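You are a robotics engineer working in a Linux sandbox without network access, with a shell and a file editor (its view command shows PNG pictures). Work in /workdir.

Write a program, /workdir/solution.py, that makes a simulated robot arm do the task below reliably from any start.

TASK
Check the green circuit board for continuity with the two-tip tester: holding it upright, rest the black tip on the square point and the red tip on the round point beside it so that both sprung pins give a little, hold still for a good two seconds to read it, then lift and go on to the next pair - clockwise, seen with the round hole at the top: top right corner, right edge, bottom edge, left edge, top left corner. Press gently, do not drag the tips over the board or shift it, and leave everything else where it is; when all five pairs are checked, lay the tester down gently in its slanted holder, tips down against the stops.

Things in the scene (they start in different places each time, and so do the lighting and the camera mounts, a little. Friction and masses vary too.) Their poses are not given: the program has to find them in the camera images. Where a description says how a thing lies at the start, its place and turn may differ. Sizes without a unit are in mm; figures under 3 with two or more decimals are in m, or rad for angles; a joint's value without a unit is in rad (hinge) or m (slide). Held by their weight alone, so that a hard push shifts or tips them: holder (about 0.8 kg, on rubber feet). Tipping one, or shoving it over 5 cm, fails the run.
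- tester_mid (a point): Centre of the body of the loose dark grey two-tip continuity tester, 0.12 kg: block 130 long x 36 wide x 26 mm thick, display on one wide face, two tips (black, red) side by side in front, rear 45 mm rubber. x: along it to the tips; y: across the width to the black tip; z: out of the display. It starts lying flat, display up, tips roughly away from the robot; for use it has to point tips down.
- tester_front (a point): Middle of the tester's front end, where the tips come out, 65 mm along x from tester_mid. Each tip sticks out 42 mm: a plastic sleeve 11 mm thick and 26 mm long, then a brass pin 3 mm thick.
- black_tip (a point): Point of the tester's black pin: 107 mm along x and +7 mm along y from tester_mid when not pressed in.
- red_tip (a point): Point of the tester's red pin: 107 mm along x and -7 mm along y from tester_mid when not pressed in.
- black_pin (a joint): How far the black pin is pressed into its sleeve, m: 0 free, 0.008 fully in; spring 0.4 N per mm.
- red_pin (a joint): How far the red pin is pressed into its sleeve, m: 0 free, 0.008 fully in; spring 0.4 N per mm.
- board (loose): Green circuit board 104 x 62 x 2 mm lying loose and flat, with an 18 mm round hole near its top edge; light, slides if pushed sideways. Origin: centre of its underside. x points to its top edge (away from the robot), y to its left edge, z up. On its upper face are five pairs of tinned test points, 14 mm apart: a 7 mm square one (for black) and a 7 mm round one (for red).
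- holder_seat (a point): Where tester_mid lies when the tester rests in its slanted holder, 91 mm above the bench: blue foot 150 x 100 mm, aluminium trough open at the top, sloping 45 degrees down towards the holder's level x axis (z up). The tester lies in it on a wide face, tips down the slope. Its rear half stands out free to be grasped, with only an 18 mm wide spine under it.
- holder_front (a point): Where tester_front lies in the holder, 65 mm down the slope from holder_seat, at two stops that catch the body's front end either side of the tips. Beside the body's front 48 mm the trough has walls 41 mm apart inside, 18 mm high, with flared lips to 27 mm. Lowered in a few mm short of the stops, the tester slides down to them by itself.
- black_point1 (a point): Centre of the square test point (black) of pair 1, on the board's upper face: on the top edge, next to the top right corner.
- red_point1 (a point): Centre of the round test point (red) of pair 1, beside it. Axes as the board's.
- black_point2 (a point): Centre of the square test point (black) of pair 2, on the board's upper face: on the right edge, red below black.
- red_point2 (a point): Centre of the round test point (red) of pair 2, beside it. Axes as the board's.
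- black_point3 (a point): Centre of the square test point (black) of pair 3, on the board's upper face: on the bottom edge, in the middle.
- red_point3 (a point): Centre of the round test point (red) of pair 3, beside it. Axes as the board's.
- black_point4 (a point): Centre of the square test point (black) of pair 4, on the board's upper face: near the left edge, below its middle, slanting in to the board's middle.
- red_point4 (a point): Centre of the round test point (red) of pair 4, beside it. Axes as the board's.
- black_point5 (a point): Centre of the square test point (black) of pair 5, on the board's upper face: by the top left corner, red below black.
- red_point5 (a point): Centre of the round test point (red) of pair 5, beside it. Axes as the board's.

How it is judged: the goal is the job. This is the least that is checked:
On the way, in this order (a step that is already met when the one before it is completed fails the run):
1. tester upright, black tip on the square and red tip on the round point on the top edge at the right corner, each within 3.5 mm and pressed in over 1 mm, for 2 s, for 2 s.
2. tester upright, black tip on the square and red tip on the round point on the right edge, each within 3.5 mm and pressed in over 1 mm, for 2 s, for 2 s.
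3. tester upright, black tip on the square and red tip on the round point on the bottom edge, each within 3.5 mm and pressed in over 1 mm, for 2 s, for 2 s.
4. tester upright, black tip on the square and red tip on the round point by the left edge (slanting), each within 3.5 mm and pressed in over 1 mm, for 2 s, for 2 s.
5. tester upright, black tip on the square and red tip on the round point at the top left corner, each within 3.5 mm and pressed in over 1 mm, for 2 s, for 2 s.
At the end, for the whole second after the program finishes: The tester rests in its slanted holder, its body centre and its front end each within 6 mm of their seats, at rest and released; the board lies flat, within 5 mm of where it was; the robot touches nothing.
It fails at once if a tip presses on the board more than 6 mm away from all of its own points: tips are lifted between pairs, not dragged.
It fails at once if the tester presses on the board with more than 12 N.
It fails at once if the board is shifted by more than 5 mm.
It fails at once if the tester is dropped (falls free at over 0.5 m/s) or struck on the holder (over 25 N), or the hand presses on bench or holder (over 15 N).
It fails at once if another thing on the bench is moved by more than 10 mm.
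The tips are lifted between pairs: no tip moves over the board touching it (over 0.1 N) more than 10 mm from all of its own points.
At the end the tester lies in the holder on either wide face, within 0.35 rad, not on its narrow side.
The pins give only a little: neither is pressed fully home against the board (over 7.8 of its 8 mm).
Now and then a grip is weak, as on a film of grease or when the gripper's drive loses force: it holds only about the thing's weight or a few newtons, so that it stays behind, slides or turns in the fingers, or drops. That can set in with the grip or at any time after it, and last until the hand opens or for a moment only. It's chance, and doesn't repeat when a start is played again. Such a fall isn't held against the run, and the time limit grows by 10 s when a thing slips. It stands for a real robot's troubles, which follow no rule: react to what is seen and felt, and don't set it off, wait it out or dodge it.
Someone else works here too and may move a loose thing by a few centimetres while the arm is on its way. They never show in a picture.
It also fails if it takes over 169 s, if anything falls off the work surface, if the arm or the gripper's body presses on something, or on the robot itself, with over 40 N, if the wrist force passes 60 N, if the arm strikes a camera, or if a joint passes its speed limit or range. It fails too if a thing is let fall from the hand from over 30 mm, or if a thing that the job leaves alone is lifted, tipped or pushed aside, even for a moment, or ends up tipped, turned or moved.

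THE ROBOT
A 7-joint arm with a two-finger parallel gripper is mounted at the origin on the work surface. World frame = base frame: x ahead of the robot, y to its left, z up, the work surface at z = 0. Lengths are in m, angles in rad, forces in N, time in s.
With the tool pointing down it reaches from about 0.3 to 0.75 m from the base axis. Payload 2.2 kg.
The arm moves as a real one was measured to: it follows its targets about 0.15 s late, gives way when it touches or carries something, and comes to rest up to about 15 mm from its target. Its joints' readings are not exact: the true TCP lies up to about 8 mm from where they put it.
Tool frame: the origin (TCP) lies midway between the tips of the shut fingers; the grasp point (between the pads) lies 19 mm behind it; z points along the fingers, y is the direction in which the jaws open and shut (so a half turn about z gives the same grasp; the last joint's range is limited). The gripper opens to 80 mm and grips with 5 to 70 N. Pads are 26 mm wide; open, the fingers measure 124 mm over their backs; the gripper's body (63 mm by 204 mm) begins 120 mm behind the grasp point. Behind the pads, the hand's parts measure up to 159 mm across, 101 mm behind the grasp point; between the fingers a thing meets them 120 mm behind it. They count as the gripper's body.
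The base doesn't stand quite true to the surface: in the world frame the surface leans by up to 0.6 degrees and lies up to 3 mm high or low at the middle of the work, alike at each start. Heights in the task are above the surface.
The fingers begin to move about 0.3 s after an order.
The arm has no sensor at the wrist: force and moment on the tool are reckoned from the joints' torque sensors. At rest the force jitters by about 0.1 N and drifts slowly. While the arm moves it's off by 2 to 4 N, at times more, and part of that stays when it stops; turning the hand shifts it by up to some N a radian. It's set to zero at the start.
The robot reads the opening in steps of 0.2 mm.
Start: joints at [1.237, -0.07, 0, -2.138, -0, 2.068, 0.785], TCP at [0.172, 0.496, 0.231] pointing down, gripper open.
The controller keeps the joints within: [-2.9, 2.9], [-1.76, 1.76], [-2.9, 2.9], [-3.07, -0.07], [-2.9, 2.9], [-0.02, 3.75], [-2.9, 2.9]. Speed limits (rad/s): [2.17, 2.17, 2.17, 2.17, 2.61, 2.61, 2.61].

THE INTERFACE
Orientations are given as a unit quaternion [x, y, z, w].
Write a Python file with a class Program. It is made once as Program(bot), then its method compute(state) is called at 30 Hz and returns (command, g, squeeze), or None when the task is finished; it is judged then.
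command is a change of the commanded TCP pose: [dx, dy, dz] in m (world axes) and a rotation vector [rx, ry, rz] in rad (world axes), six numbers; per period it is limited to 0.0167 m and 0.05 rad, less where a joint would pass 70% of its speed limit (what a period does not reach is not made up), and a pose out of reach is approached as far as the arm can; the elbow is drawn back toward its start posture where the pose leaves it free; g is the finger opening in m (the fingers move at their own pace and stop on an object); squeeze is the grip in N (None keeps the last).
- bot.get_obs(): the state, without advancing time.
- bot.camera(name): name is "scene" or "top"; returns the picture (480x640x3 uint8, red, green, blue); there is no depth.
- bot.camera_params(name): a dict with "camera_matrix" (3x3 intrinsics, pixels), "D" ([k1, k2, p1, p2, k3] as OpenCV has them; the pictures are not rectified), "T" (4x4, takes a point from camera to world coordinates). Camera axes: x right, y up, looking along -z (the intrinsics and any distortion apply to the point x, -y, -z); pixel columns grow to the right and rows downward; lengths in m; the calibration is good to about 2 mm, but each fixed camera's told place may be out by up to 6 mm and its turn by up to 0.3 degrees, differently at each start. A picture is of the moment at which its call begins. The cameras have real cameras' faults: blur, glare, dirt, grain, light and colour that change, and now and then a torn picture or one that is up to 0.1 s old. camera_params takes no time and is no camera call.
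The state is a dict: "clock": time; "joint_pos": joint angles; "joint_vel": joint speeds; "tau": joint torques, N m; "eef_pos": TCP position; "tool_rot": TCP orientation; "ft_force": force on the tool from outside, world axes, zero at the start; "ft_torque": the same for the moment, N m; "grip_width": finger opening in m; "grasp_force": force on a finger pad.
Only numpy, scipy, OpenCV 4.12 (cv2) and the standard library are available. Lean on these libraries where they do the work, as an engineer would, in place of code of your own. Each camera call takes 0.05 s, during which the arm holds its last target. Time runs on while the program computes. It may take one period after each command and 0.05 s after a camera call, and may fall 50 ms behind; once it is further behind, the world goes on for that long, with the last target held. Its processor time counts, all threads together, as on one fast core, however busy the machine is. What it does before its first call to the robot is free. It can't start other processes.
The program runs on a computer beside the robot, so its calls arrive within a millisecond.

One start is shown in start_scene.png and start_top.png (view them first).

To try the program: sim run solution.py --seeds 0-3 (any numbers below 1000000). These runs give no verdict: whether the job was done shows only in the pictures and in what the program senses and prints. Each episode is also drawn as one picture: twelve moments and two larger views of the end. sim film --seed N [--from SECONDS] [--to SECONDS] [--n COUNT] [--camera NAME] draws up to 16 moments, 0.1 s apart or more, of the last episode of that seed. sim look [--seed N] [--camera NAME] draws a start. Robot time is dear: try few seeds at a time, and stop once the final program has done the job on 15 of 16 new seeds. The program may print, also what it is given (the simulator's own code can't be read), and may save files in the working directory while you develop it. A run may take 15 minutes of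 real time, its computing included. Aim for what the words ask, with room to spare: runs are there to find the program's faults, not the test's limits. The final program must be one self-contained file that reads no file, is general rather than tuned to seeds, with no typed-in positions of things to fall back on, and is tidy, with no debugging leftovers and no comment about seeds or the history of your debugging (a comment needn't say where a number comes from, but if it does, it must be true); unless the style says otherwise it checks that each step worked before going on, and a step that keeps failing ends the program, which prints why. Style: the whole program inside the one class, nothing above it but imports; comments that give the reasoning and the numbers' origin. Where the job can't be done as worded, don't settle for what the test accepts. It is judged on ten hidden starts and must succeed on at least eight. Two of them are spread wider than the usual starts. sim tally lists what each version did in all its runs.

View /workdir/start_scene.png

View /workdir/start_top.png

```bash
cd /workdir; ls -la; sim --help; sim run --help; sim look --help; sim film --help; nproc; python3 -c "import cv2,scipy,numpy;print(cv2.__version__,scipy.__version__,numpy.__version__)"; pip list 2>/dev/null
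```

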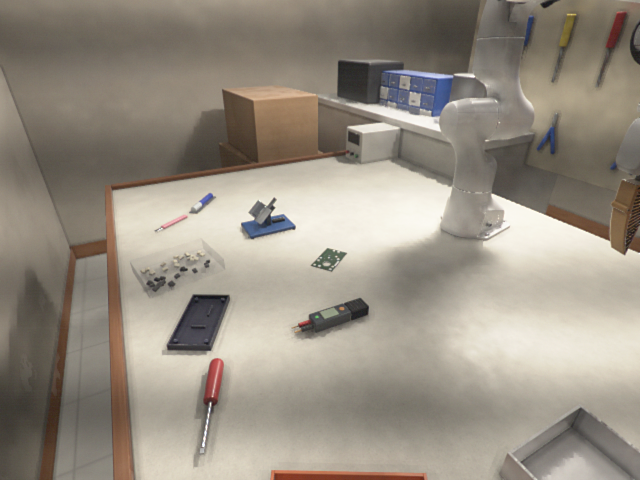

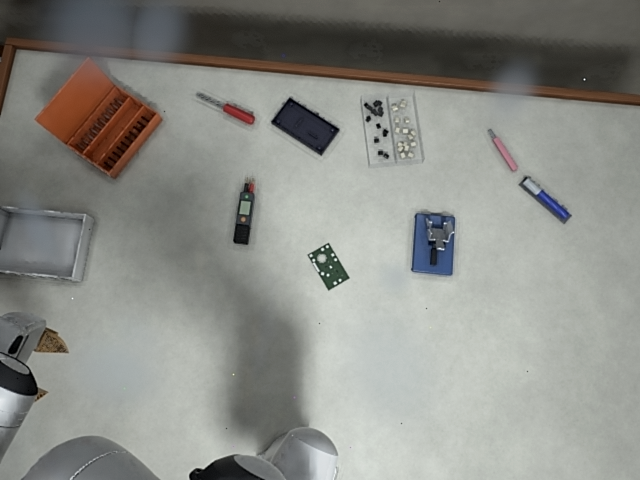

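```text
total 748
drwxr-xr-x  3 agent agent   4096 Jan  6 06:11 .
drwxr-xr-x 23 root  root    4096 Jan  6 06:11 ..
drwxr-xr-x  2 agent agent   4096 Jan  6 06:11 pics
-rw-r--r--  1 agent agent 397776 Jan  1  1970 start_scene.png
-rw-r--r--  1 agent agent 351030 Jan  1  1970 start_top.png
usage: sim [-h] {run,look,film,tally} ...

positional arguments:
  {run,look,film,tally}

options:
  -h, --help            show this help message and exit
usage: sim run [-h] [--seeds SEEDS] [--film] program

positional arguments:
  program

options:
  -h, --help     show this help message and exit
  --seeds SEEDS
  --film
usage: sim look [-h] [--seed SEED] [--camera CAMERA]

options:
  -h, --help       show this help message and exit
  --seed SEED
  --camera CAMERA
usage: sim film [-h] [--seed SEED] [--from START] [--to STOP] [--n N]
                [--camera CAMERA]

options:
  -h, --help       show this help message and exit
  --seed SEED
  --from START
  --to STOP
  --n N
  --camera CAMERA
4
4.12.0 1.16.1 2.3.5
```

```bash
cd /workdir; mkdir -p d; cat > p0.py <<'E'
import numpy as np, cv2, pickle, time, os
class Program:
    def __init__(s,bot):
        s.bot=bot
    def compute(s,st):
        b=s.bot
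        d={'st':st}
        for n in('scene','top'):
            d[n+'_p']=b.camera_params(n)
            d[n]=[b.camera(n) for i in range(8)]
            print(n,d[n+'_p'])
        print(st)
        k=len([f for f in os.listdir('d') if f.startswith('s')])
        pickle.dump(d,open('d/s%02d.pkl'%k,'wb'))
        return None
E
sim run p0.py --seeds 0-1; ls d pics
```

```bash
cd /workdir; python3 -c "
import cv2,numpy as np
t=cv2.imread('start_top.png');s=cv2.imread('start_scene.png')
def c(i,x,y,r=50): return cv2.resize(i[y-r:y+r,x-r:x+r],(500,500),interpolation=cv2.INTER_CUBIC)
cv2.imwrite('z.png',np.vstack([np.hstack([c(t,245,210),c(t,328,266,35),c(t,434,243)]),np.hstack([c(s,330,315),c(s,328,260,35),c(s,268,218)])]))"
```

View /workdir/z.png

```text
seed 0: ran (2.1 s)
  peaks (forces smoothed over 0.04 s; joint_speed as a share of its limit): {'wrist_N': 0.04, 'joint_speed': 0.0}
  printed:
    scene {'camera_matrix': array([[367.68,   0.  , 319.5 ],
           [  0.  , 367.68, 239.5 ],
           [  0.  ,   0.  ,   1.  ]]), 'D': array([0., 0., 0., 0., 0.]), 'T': array([[-0.8938747 , -0.22503624,  0.38774568,  0.86803153],
           [ 0.44827197, -0.46088392,  0.76592314,  0.69331602],
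           [ 0.00634528,  0.85845484,  0.51284991,  0.54525893],
           [ 0.        ,  0.        ,  0.        ,  1.        ]])}
    top {'camera_matrix': array([[530.62,   0.  , 319.5 ],
           [  0.  , 530.62, 239.5 ],
           [  0.  ,   0.  ,   1.  ]]), 'D': array([0., 0., 0., 0., 0.]), 'T': array([[-2.41322587e-02,  9.76543353e-01, -2.13964281e-01,
             2.62962472e-01],
           [-9.99692306e-01, -2.48011757e-02, -4.42082607e-04,
            -2.84507664e-02],
           [-5.73827856e-03,  2.13887777e-01,  9.76841385e-01,
             1.27927757e+00],
           [ 0.00000000e+00,  0.00000000e+00,  0.00000000e+00,
             1.00000000e+00]])}
    {'clock': 0.0, 'joint_pos': array([ 1.23699853e+00, -7.08735377e-02,  2.73726638e-06, -2.14111577e+00,
           -9.08461183e-09,  2.06785002e+00,  7.85002567e-01]), 'joint_vel': array([-4.62874006e-04, -2.94051826e-04, -3.16874908e-04, -2.13389375e-04,
            3.79737646e-04,  7.75237878e-04, -5.29258966e-05]), 'tau': array([ 7.32245222e-02, -2.81184949e+01,  2.73997176e-02,  2.31758896e+01,
            5.58619681e-01,  2.53005062e+00,  8.79278038e-02]), 'eef_pos': array([0.17160474, 0.49486507, 0.23004905]), 'tool_rot': array([ 8.14748888e-01,  5.79812744e-01, -9.74466892e-04,  6.93603033e-04]), 'ft_force': array([0., 0., 0.]), 'ft_torque': array([-0.00141101, -0.00091269, -0.00212238]), 'grasp_force': 0.0, 'grip_width': 0.08048000000000001}
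seed 1: ran (2.1 s)
  peaks (forces smoothed over 0.04 s; joint_speed as a share of its limit): {'wrist_N': 0.04, 'joint_speed': 0.0}
  printed:
    scene {'camera_matrix': array([[367.68,   0.  , 319.5 ],
           [  0.  , 367.68, 239.5 ],
           [  0.  ,   0.  ,   1.  ]]), 'D': array([0., 0., 0., 0., 0.]), 'T': array([[-0.88442381, -0.22942175,  0.40639904,  0.8709796 ],
           [ 0.46666689, -0.442353  ,  0.76586281,  0.67203229],
           [ 0.00406625,  0.86700028,  0.49829106,  0.50682364],
           [ 0.        ,  0.        ,  0.        ,  1.        ]])}
    top {'camera_matrix': array([[530.62,   0.  , 319.5 ],
           [  0.  , 530.62, 239.5 ],
           [  0.  ,   0.  ,   1.  ]]), 'D': array([0., 0., 0., 0., 0.]), 'T': array([[-0.0385508 ,  0.97447993, -0.22113953,  0.24537172],
           [-0.99916976, -0.04050981, -0.00432854, -0.01794946],
           [-0.01317639,  0.22078907,  0.97523257,  1.30030198],
           [ 0.        ,  0.        ,  0.        ,  1.        ]])}
    {'clock': 0.0, 'joint_pos': array([ 1.23700015e+00, -7.08720526e-02,  4.77339227e-07, -2.14111738e+00,
            4.48685895e-07,  2.06785430e+00,  7.84999364e-01]), 'joint_vel': array([-3.70105194e-04, -5.84522576e-05,  8.93474428e-04,  3.35426371e-04,
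            4.59371019e-04,  2.93695316e-04,  1.28825116e-04]), 'tau': array([  0.07405779, -28.11229459,   0.03038044,  23.18327037,
             0.56414286,   2.53243198,   0.08783072]), 'eef_pos': array([0.1716051 , 0.49486547, 0.2300479 ]), 'tool_rot': array([ 8.14748207e-01,  5.79813702e-01, -9.74147165e-04,  6.93027700e-04]), 'ft_force': array([0., 0., 0.]), 'ft_torque': array([ 0.00209438, -0.00479185,  0.00141772]), 'grasp_force': 0.0, 'grip_width': 0.08048000000000001}
2 run
d:
s00.pkl
s01.pkl

pics:
```

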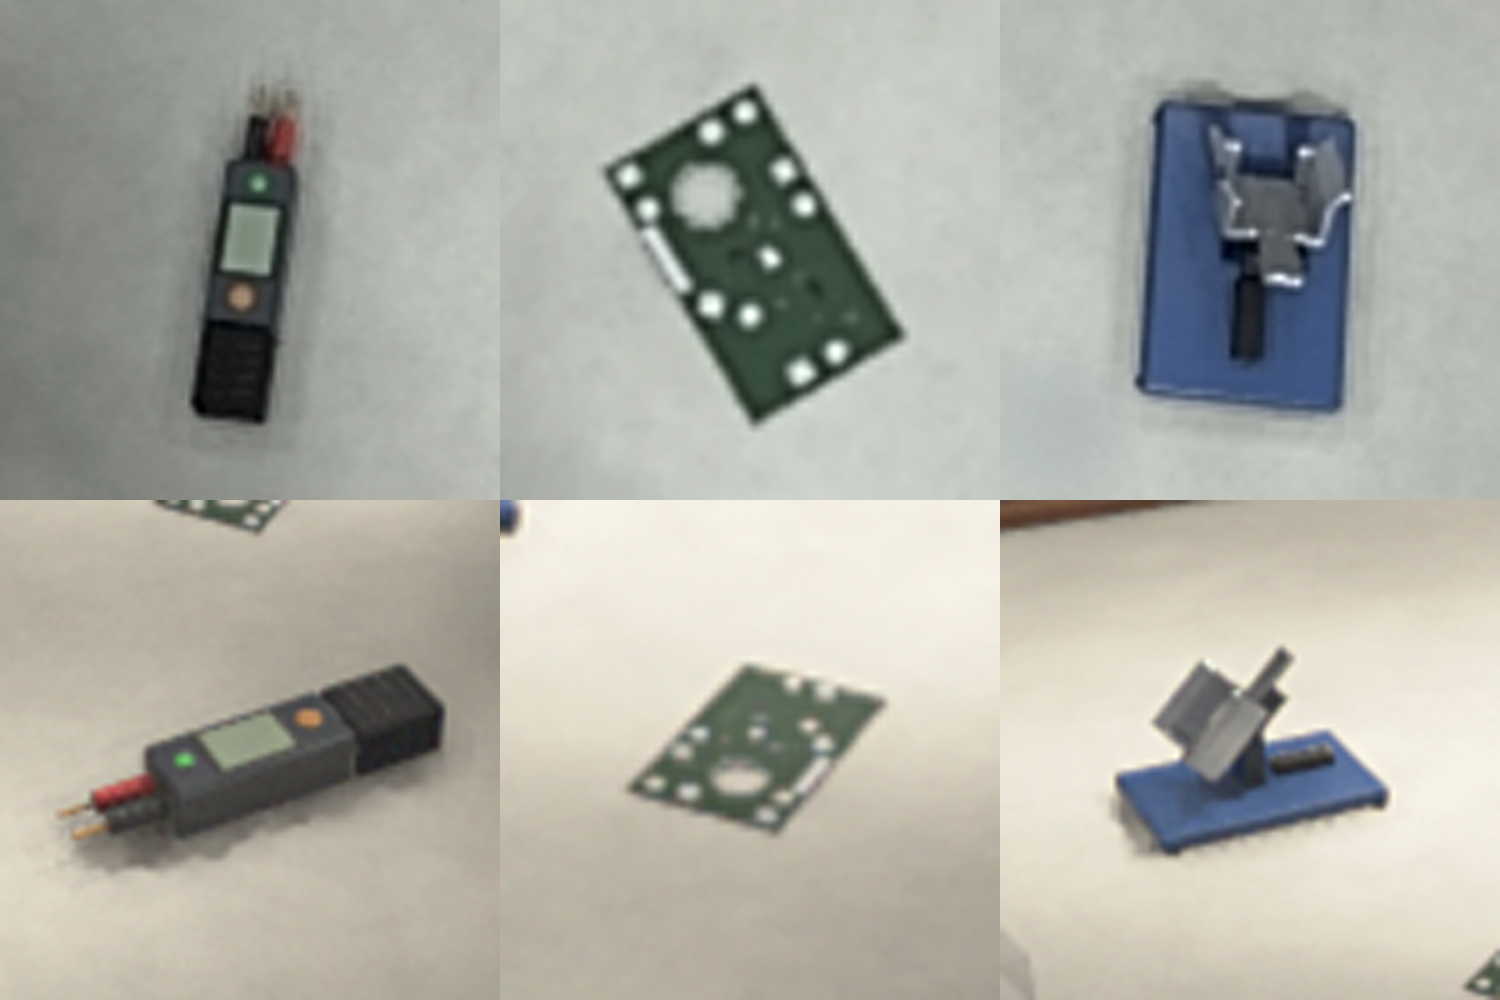

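```bash
cd /workdir; sed -i '/print/d' p0.py; sim run p0.py --seeds 2-11 | tail -3; cat > v.py <<'E'
import pickle,cv2,numpy as np,glob
D=[pickle.load(open(f,'rb')) for f in sorted(glob.glob('d/s*.pkl'))]
for n in('top','scene'):
    ims=[d[n][0][...,::-1] for d in D]
    cv2.imwrite(n+'_all.png',np.vstack([np.hstack(ims[i:i+3]) for i in range(0,12,3)]))
E
python3 v.py; ls pics
```

View /workdir/top_all.png

View /workdir/scene_all.png

```text
seed 11: ran (2.1 s)
  peaks (forces smoothed over 0.04 s; joint_speed as a share of its limit): {'wrist_N': 0.04, 'joint_speed': 0.0}
10 run
```

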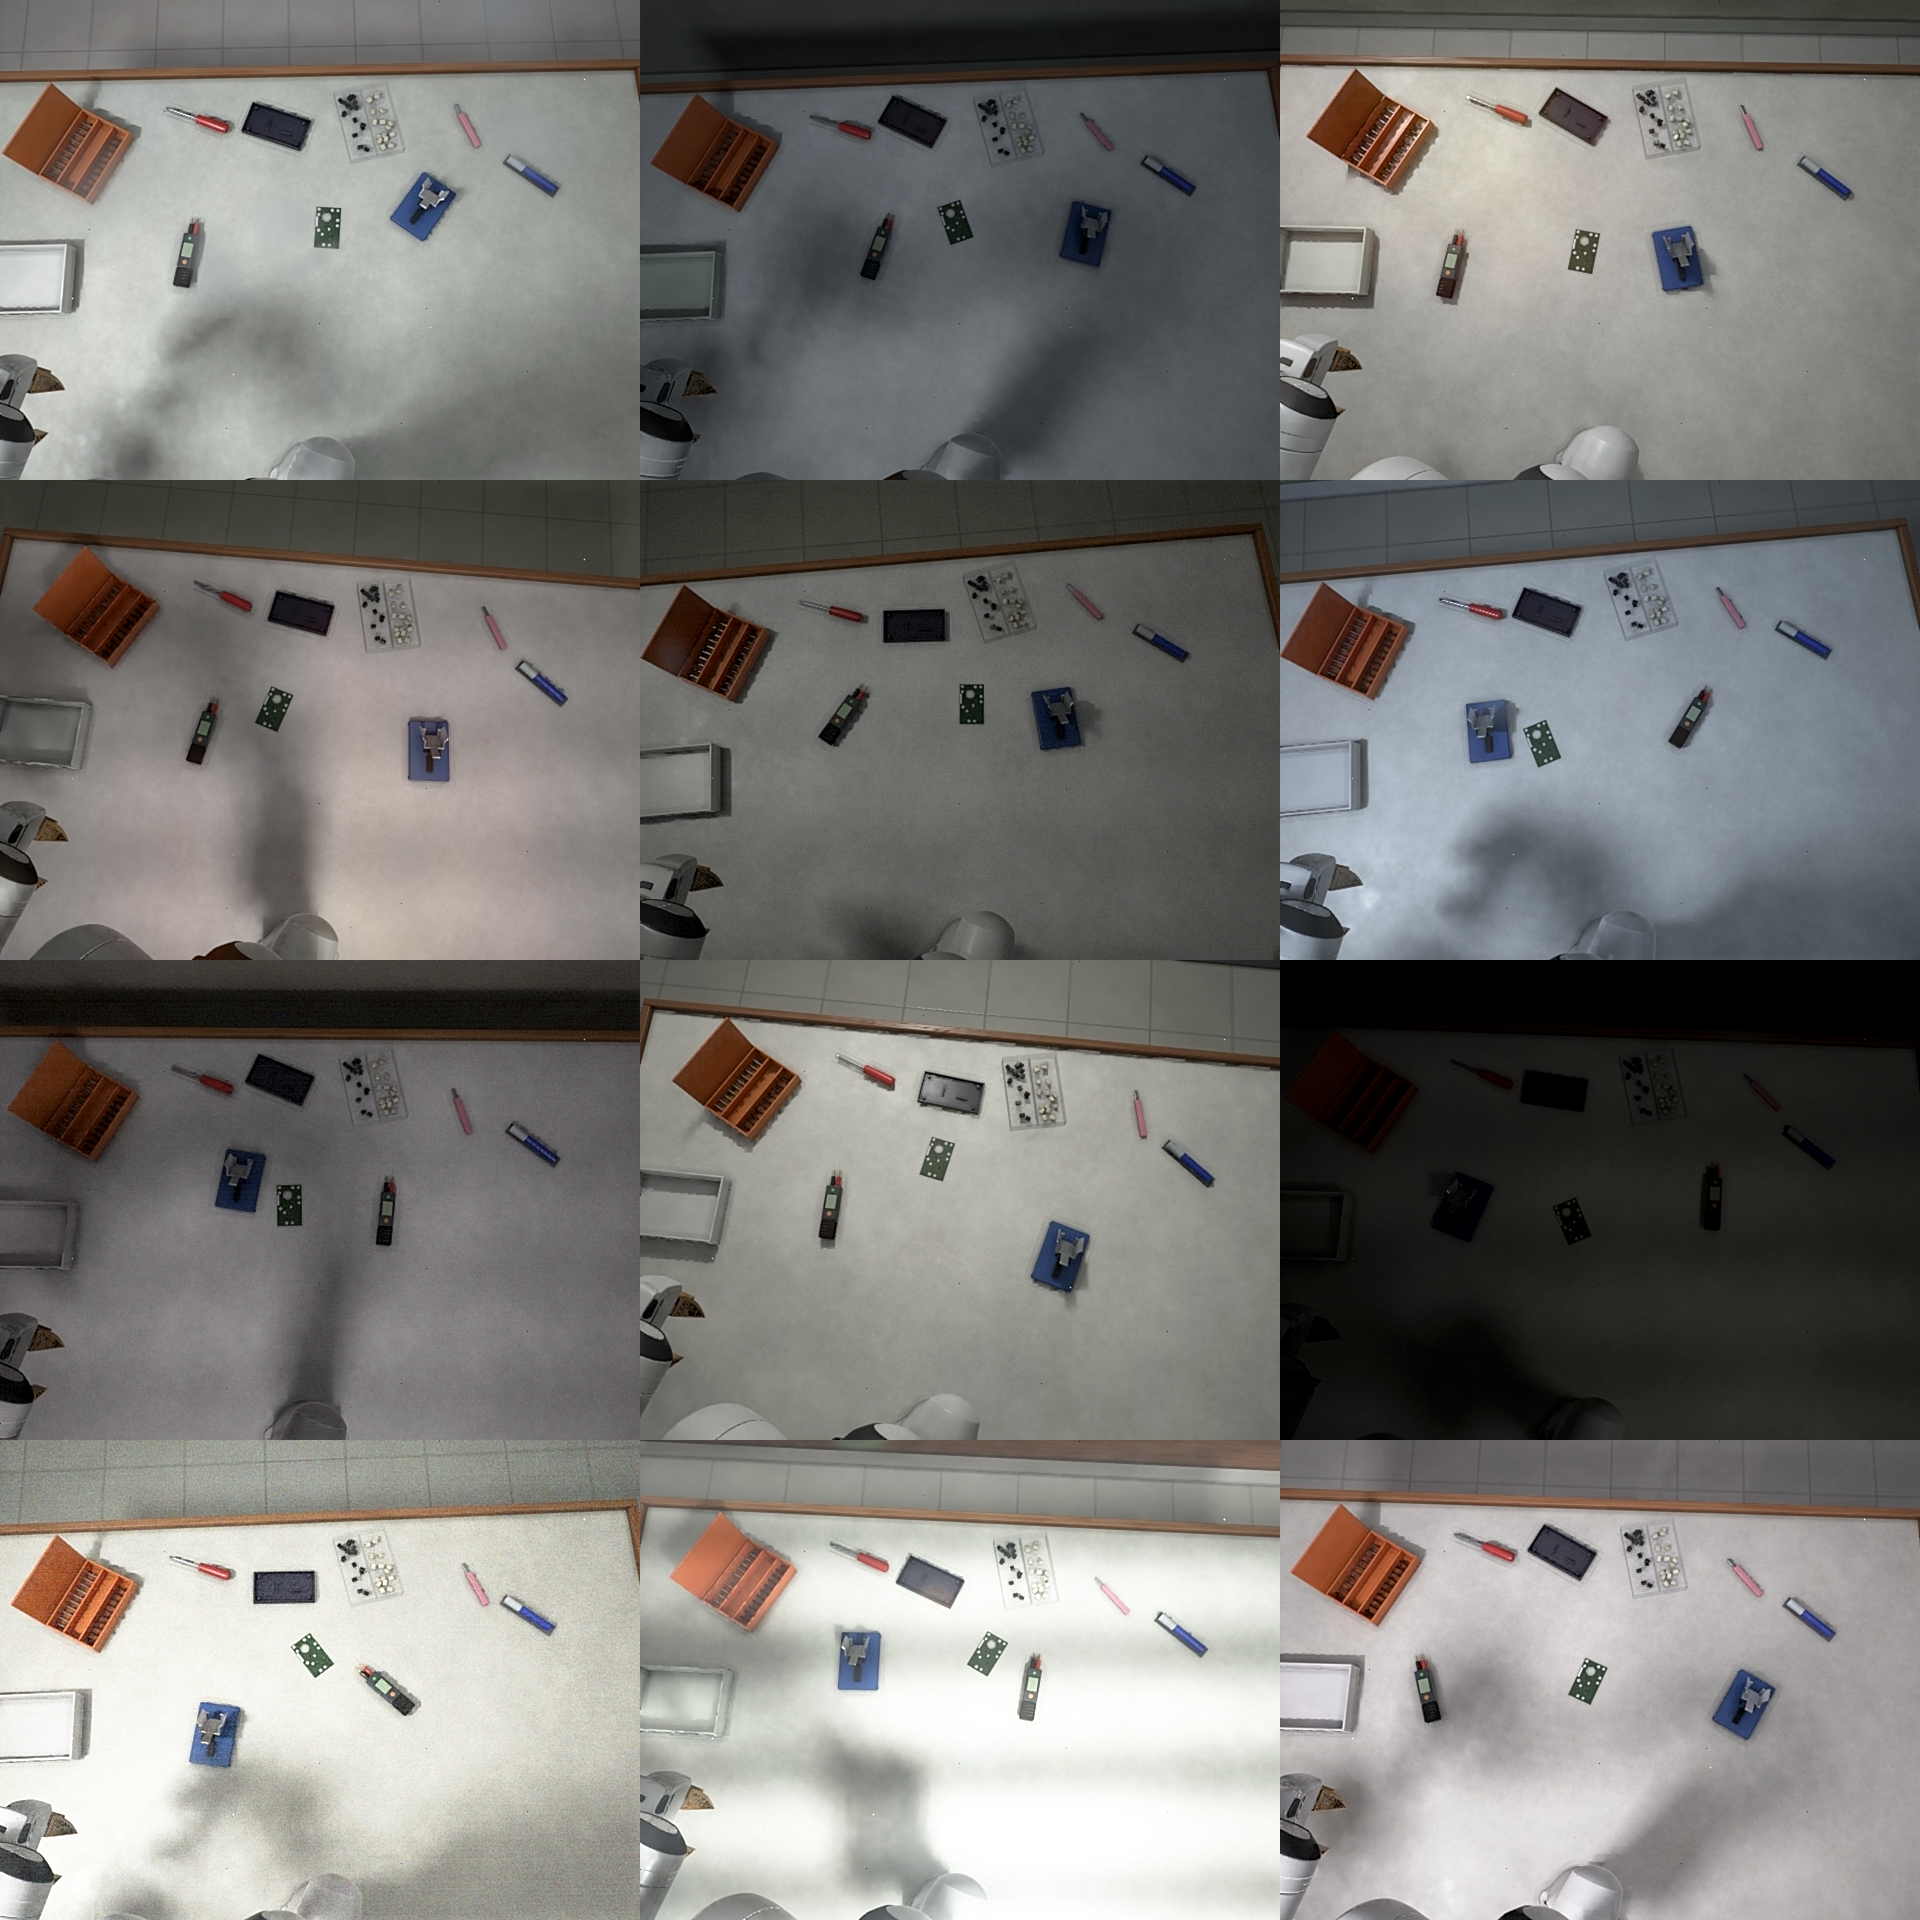

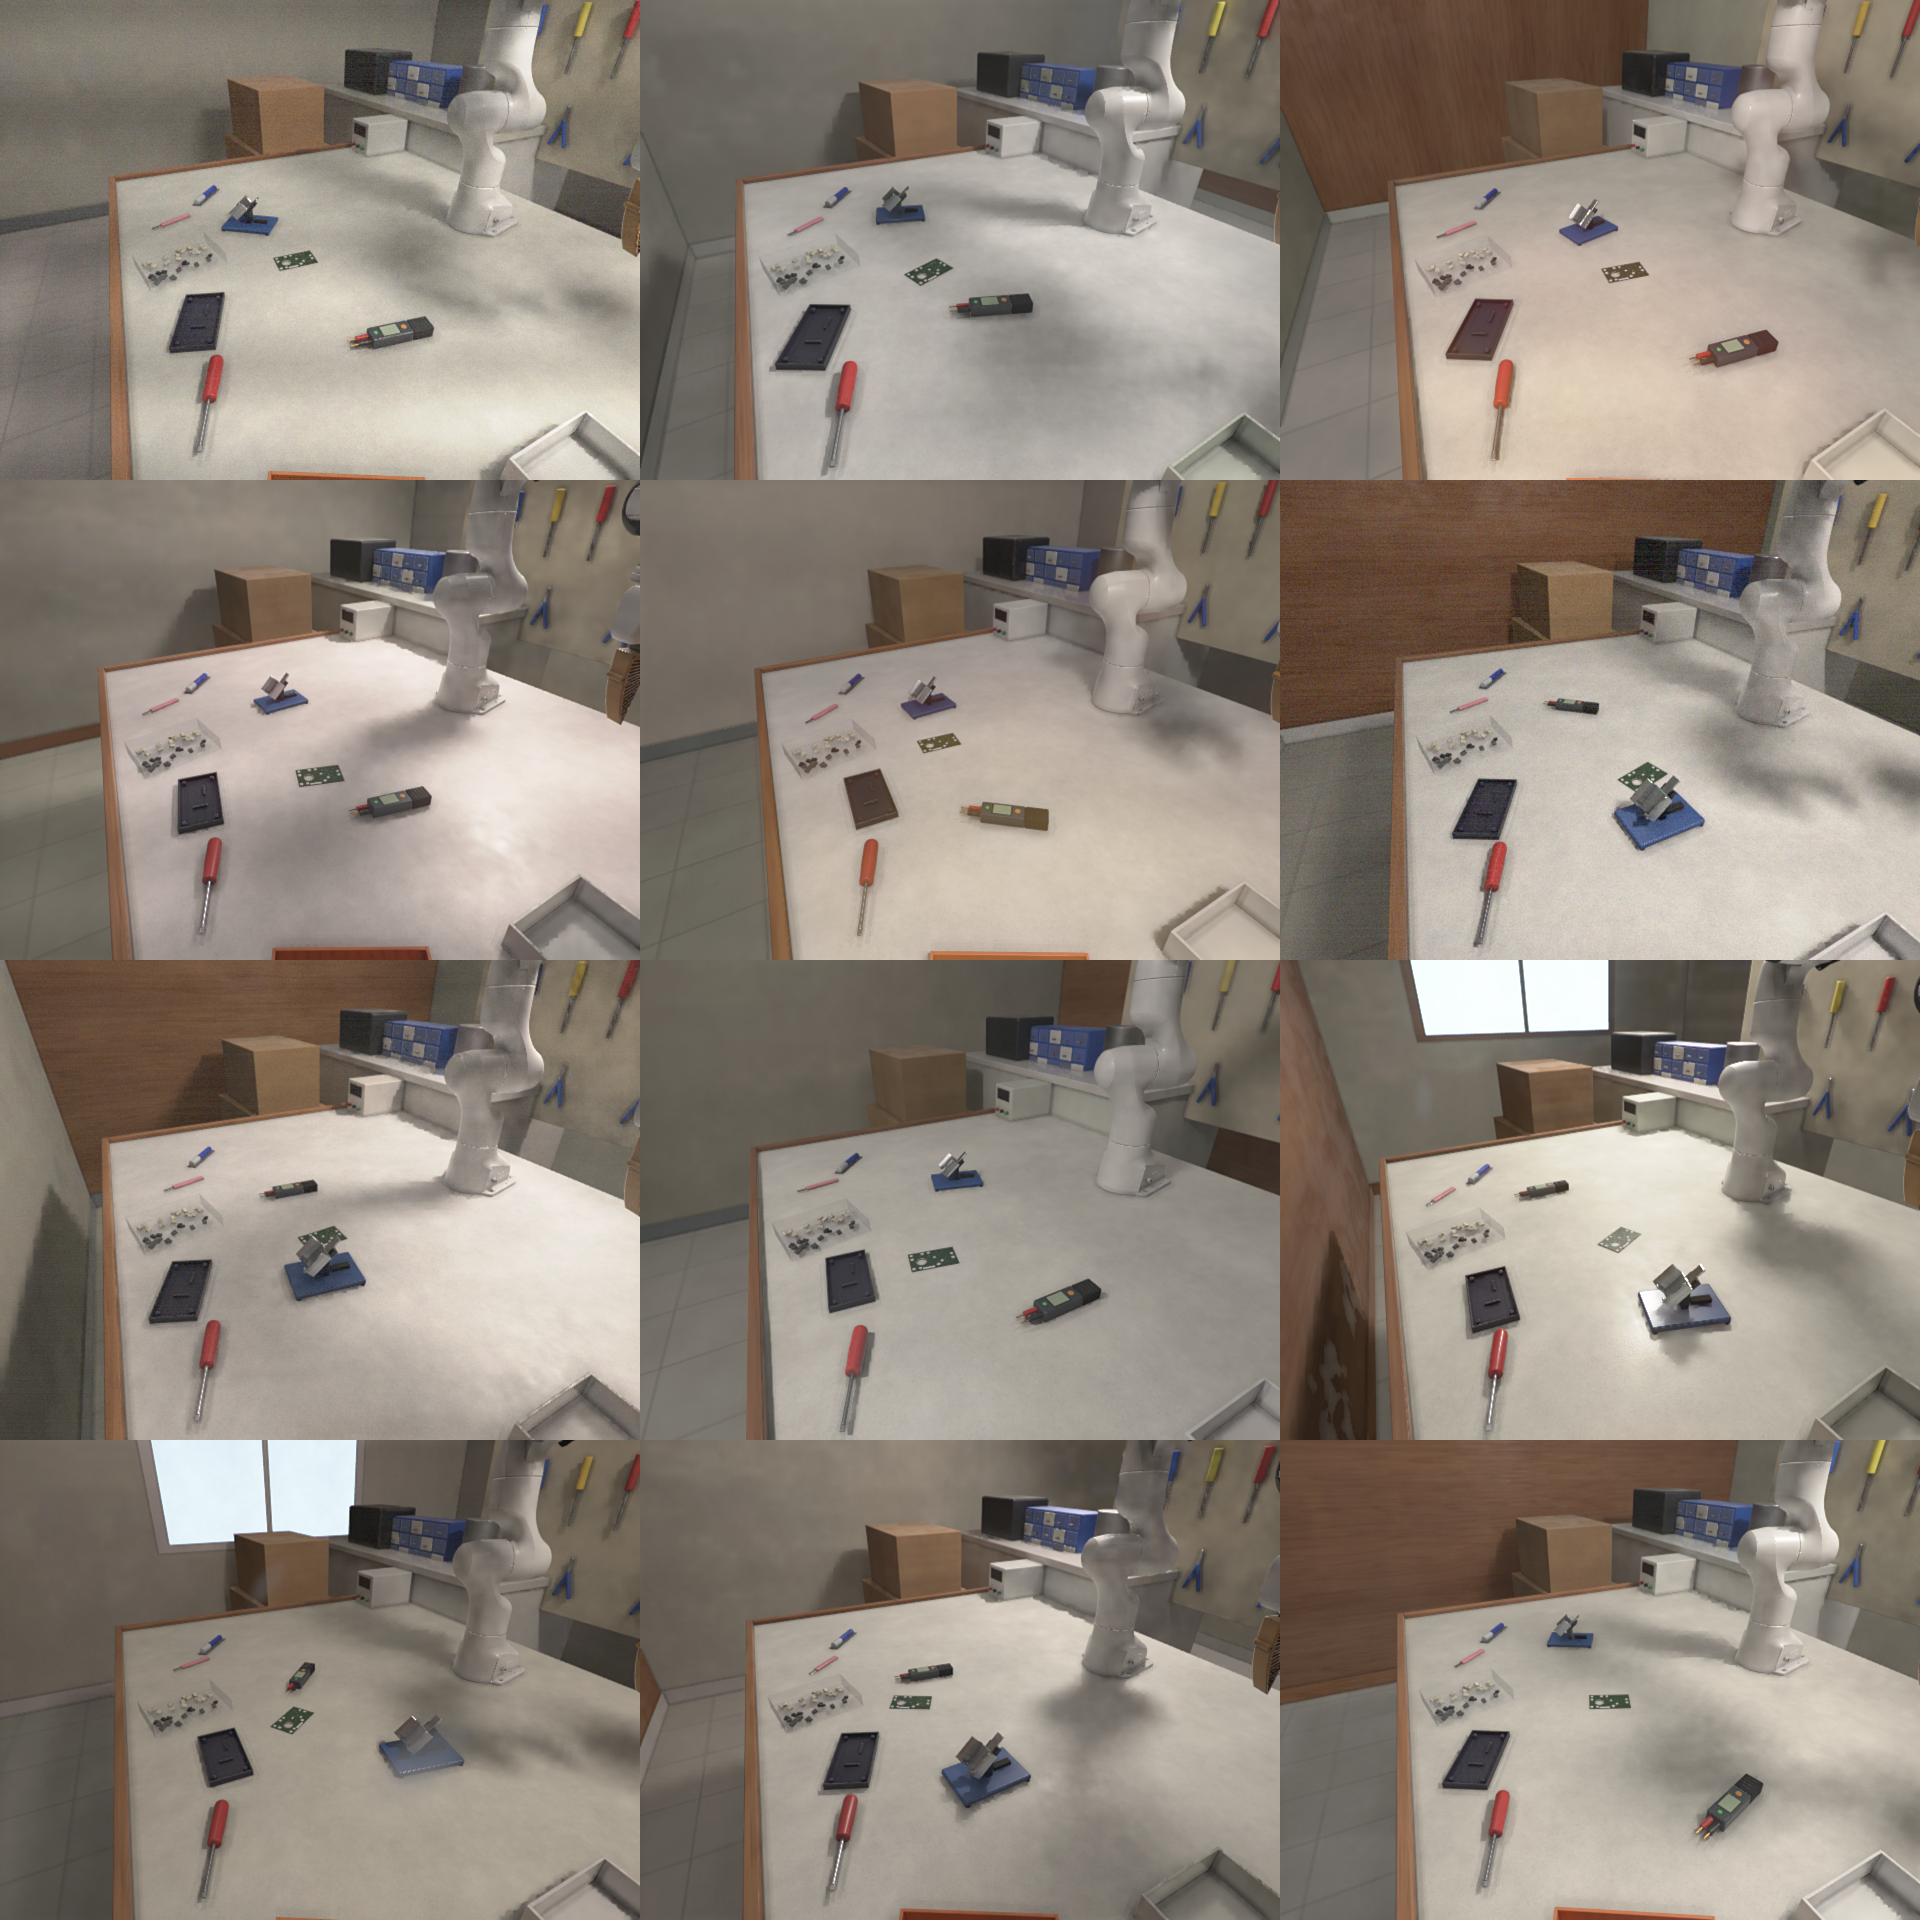

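```bash
cd /workdir; cat > lib.py <<'E'
import pickle,cv2,numpy as np,glob
from scipy.spatial.transform import Rotation as Rot
def load(): return [pickle.load(open(f,'rb')) for f in sorted(glob.glob('d/s*.pkl'))]
def proj(p,P):
    T=p['T'];c=(P-T[:3,3])@T[:3,:3];K=p['camera_matrix']
    return np.stack([K[0,0]*c[...,0]/-c[...,2]+K[0,2],K[1,1]*c[...,1]/c[...,2]+K[1,2]],-1)
def rect(p,img,o,ex,ey,hx,hy,res,interp=cv2.INTER_CUBIC):
    u=np.arange(hx,-hx-1e-9,-res);v=np.arange(hy,-hy-1e-9,-res)
    P=o+u[:,None,None]*ex+v[None,:,None]*ey
    m=proj(p,P).astype('f4');return cv2.remap(img,m,None,interp,borderMode=cv2.BORDER_REPLICATE)
E
cat > v.py <<'E'
from lib import *
D=load()
for d in D:
    print([ (np.round([i.mean() for i in d[n]],1).tolist(), round(float(np.median(np.abs(d[n][1].astype(float)-d[n][2])[200:300,200:400])),1)) for n in('top','scene')], d['top_p']['D'],d['top_p']['camera_matrix'][0,0])
o=[]
for k in (8,9,6,1):
    d=D[k]
    for im in (d['top'][0].astype('f4'),np.mean(d['top'],0)):
        c=im[170:330,130:460];c=c/np.median(c)*170
        o.append(cv2.resize(np.clip(c,0,255).astype('u1'),None,fx=3,fy=3,interpolation=cv2.INTER_NEAREST)[...,::-1])
cv2.imwrite('z.png',np.vstack([np.hstack(o[i:i+2]) for i in range(0,8,2)]))
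E
python3 v.py
```

View /workdir/z.png

```text
[([145.9, 146.4, 144.5, 146.4, 146.4, 146.4, 144.9, 147.0], 2.0), ([144.4, 142.5, 143.5, 144.1, 141.7, 144.2, 150.4, 142.5], 17.0)] [0. 0. 0. 0. 0.] 530.62
[([71.6, 71.6, 71.6, 71.6, 71.6, 71.3, 71.3, 71.6], 1.0), ([133.7, 139.0, 137.2, 131.8, 137.7, 140.6, 137.8, 137.5], 5.0)] [0. 0. 0. 0. 0.] 530.62
[([137.6, 137.9, 138.3, 137.3, 138.3, 138.0, 138.1, 138.0], 1.0), ([134.2, 134.9, 135.3, 134.8, 135.6, 128.4, 135.7, 135.5], 5.0)] [0. 0. 0. 0. 0.] 530.62
[([115.2, 114.9, 114.9, 115.2, 115.1, 114.9, 114.4, 114.3], 9.0), ([139.2, 145.7, 157.6, 146.7, 145.4, 146.8, 150.3, 145.9], 9.0)] [0. 0. 0. 0. 0.] 530.62
[([80.9, 80.8, 78.5, 80.5, 80.6, 80.8, 80.8, 80.1], 5.0), ([134.0, 142.9, 139.4, 138.9, 139.5, 133.8, 134.5, 132.7], 5.0)] [0. 0. 0. 0. 0.] 530.62
[([121.8, 123.1, 123.1, 123.1, 122.3, 123.1, 123.1, 123.1], 1.0), ([134.3, 134.4, 134.1, 144.0, 126.0, 134.4, 139.3, 134.1], 5.0)] [0. 0. 0. 0. 0.] 530.62
[([88.1, 89.1, 87.9, 88.8, 89.7, 88.9, 89.2, 89.0], 5.0), ([135.6, 127.5, 134.0, 135.6, 133.8, 140.8, 135.6, 126.9], 8.0)] [0. 0. 0. 0. 0.] 530.62
[([133.3, 133.4, 133.3, 133.6, 133.4, 133.3, 133.4, 133.4], 1.0), ([121.7, 121.7, 120.1, 125.0, 121.5, 121.6, 122.9, 121.4], 2.0)] [0. 0. 0. 0. 0.] 530.62
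[([19.8, 19.8, 19.6, 20.0, 19.6, 19.6, 20.0, 19.6], 4.0), ([139.0, 133.7, 133.7, 133.7, 133.7, 133.5, 139.0, 125.1], 0.0)] [0. 0. 0. 0. 0.] 530.62
[([190.5, 190.7, 189.6, 191.6, 190.7, 190.5, 190.6, 190.6], 2.0), ([121.2, 121.1, 121.2, 121.1, 121.1, 121.2, 119.6, 127.4], 1.0)] [0. 0. 0. 0. 0.] 530.62
[([196.2, 194.2, 198.0, 196.5, 197.3, 197.2, 195.3, 197.8], 19.0), ([124.0, 124.0, 109.3, 124.0, 124.0, 124.0, 124.0, 124.0], 21.0)] [0. 0. 0. 0. 0.] 530.62
[([158.4, 158.4, 158.8, 159.2, 159.9, 158.3, 158.4, 158.4], 1.0), ([132.9, 132.9, 127.0, 132.9, 132.9, 138.2, 132.8, 132.8], 7.0)] [0. 0. 0. 0. 0.] 530.62
```

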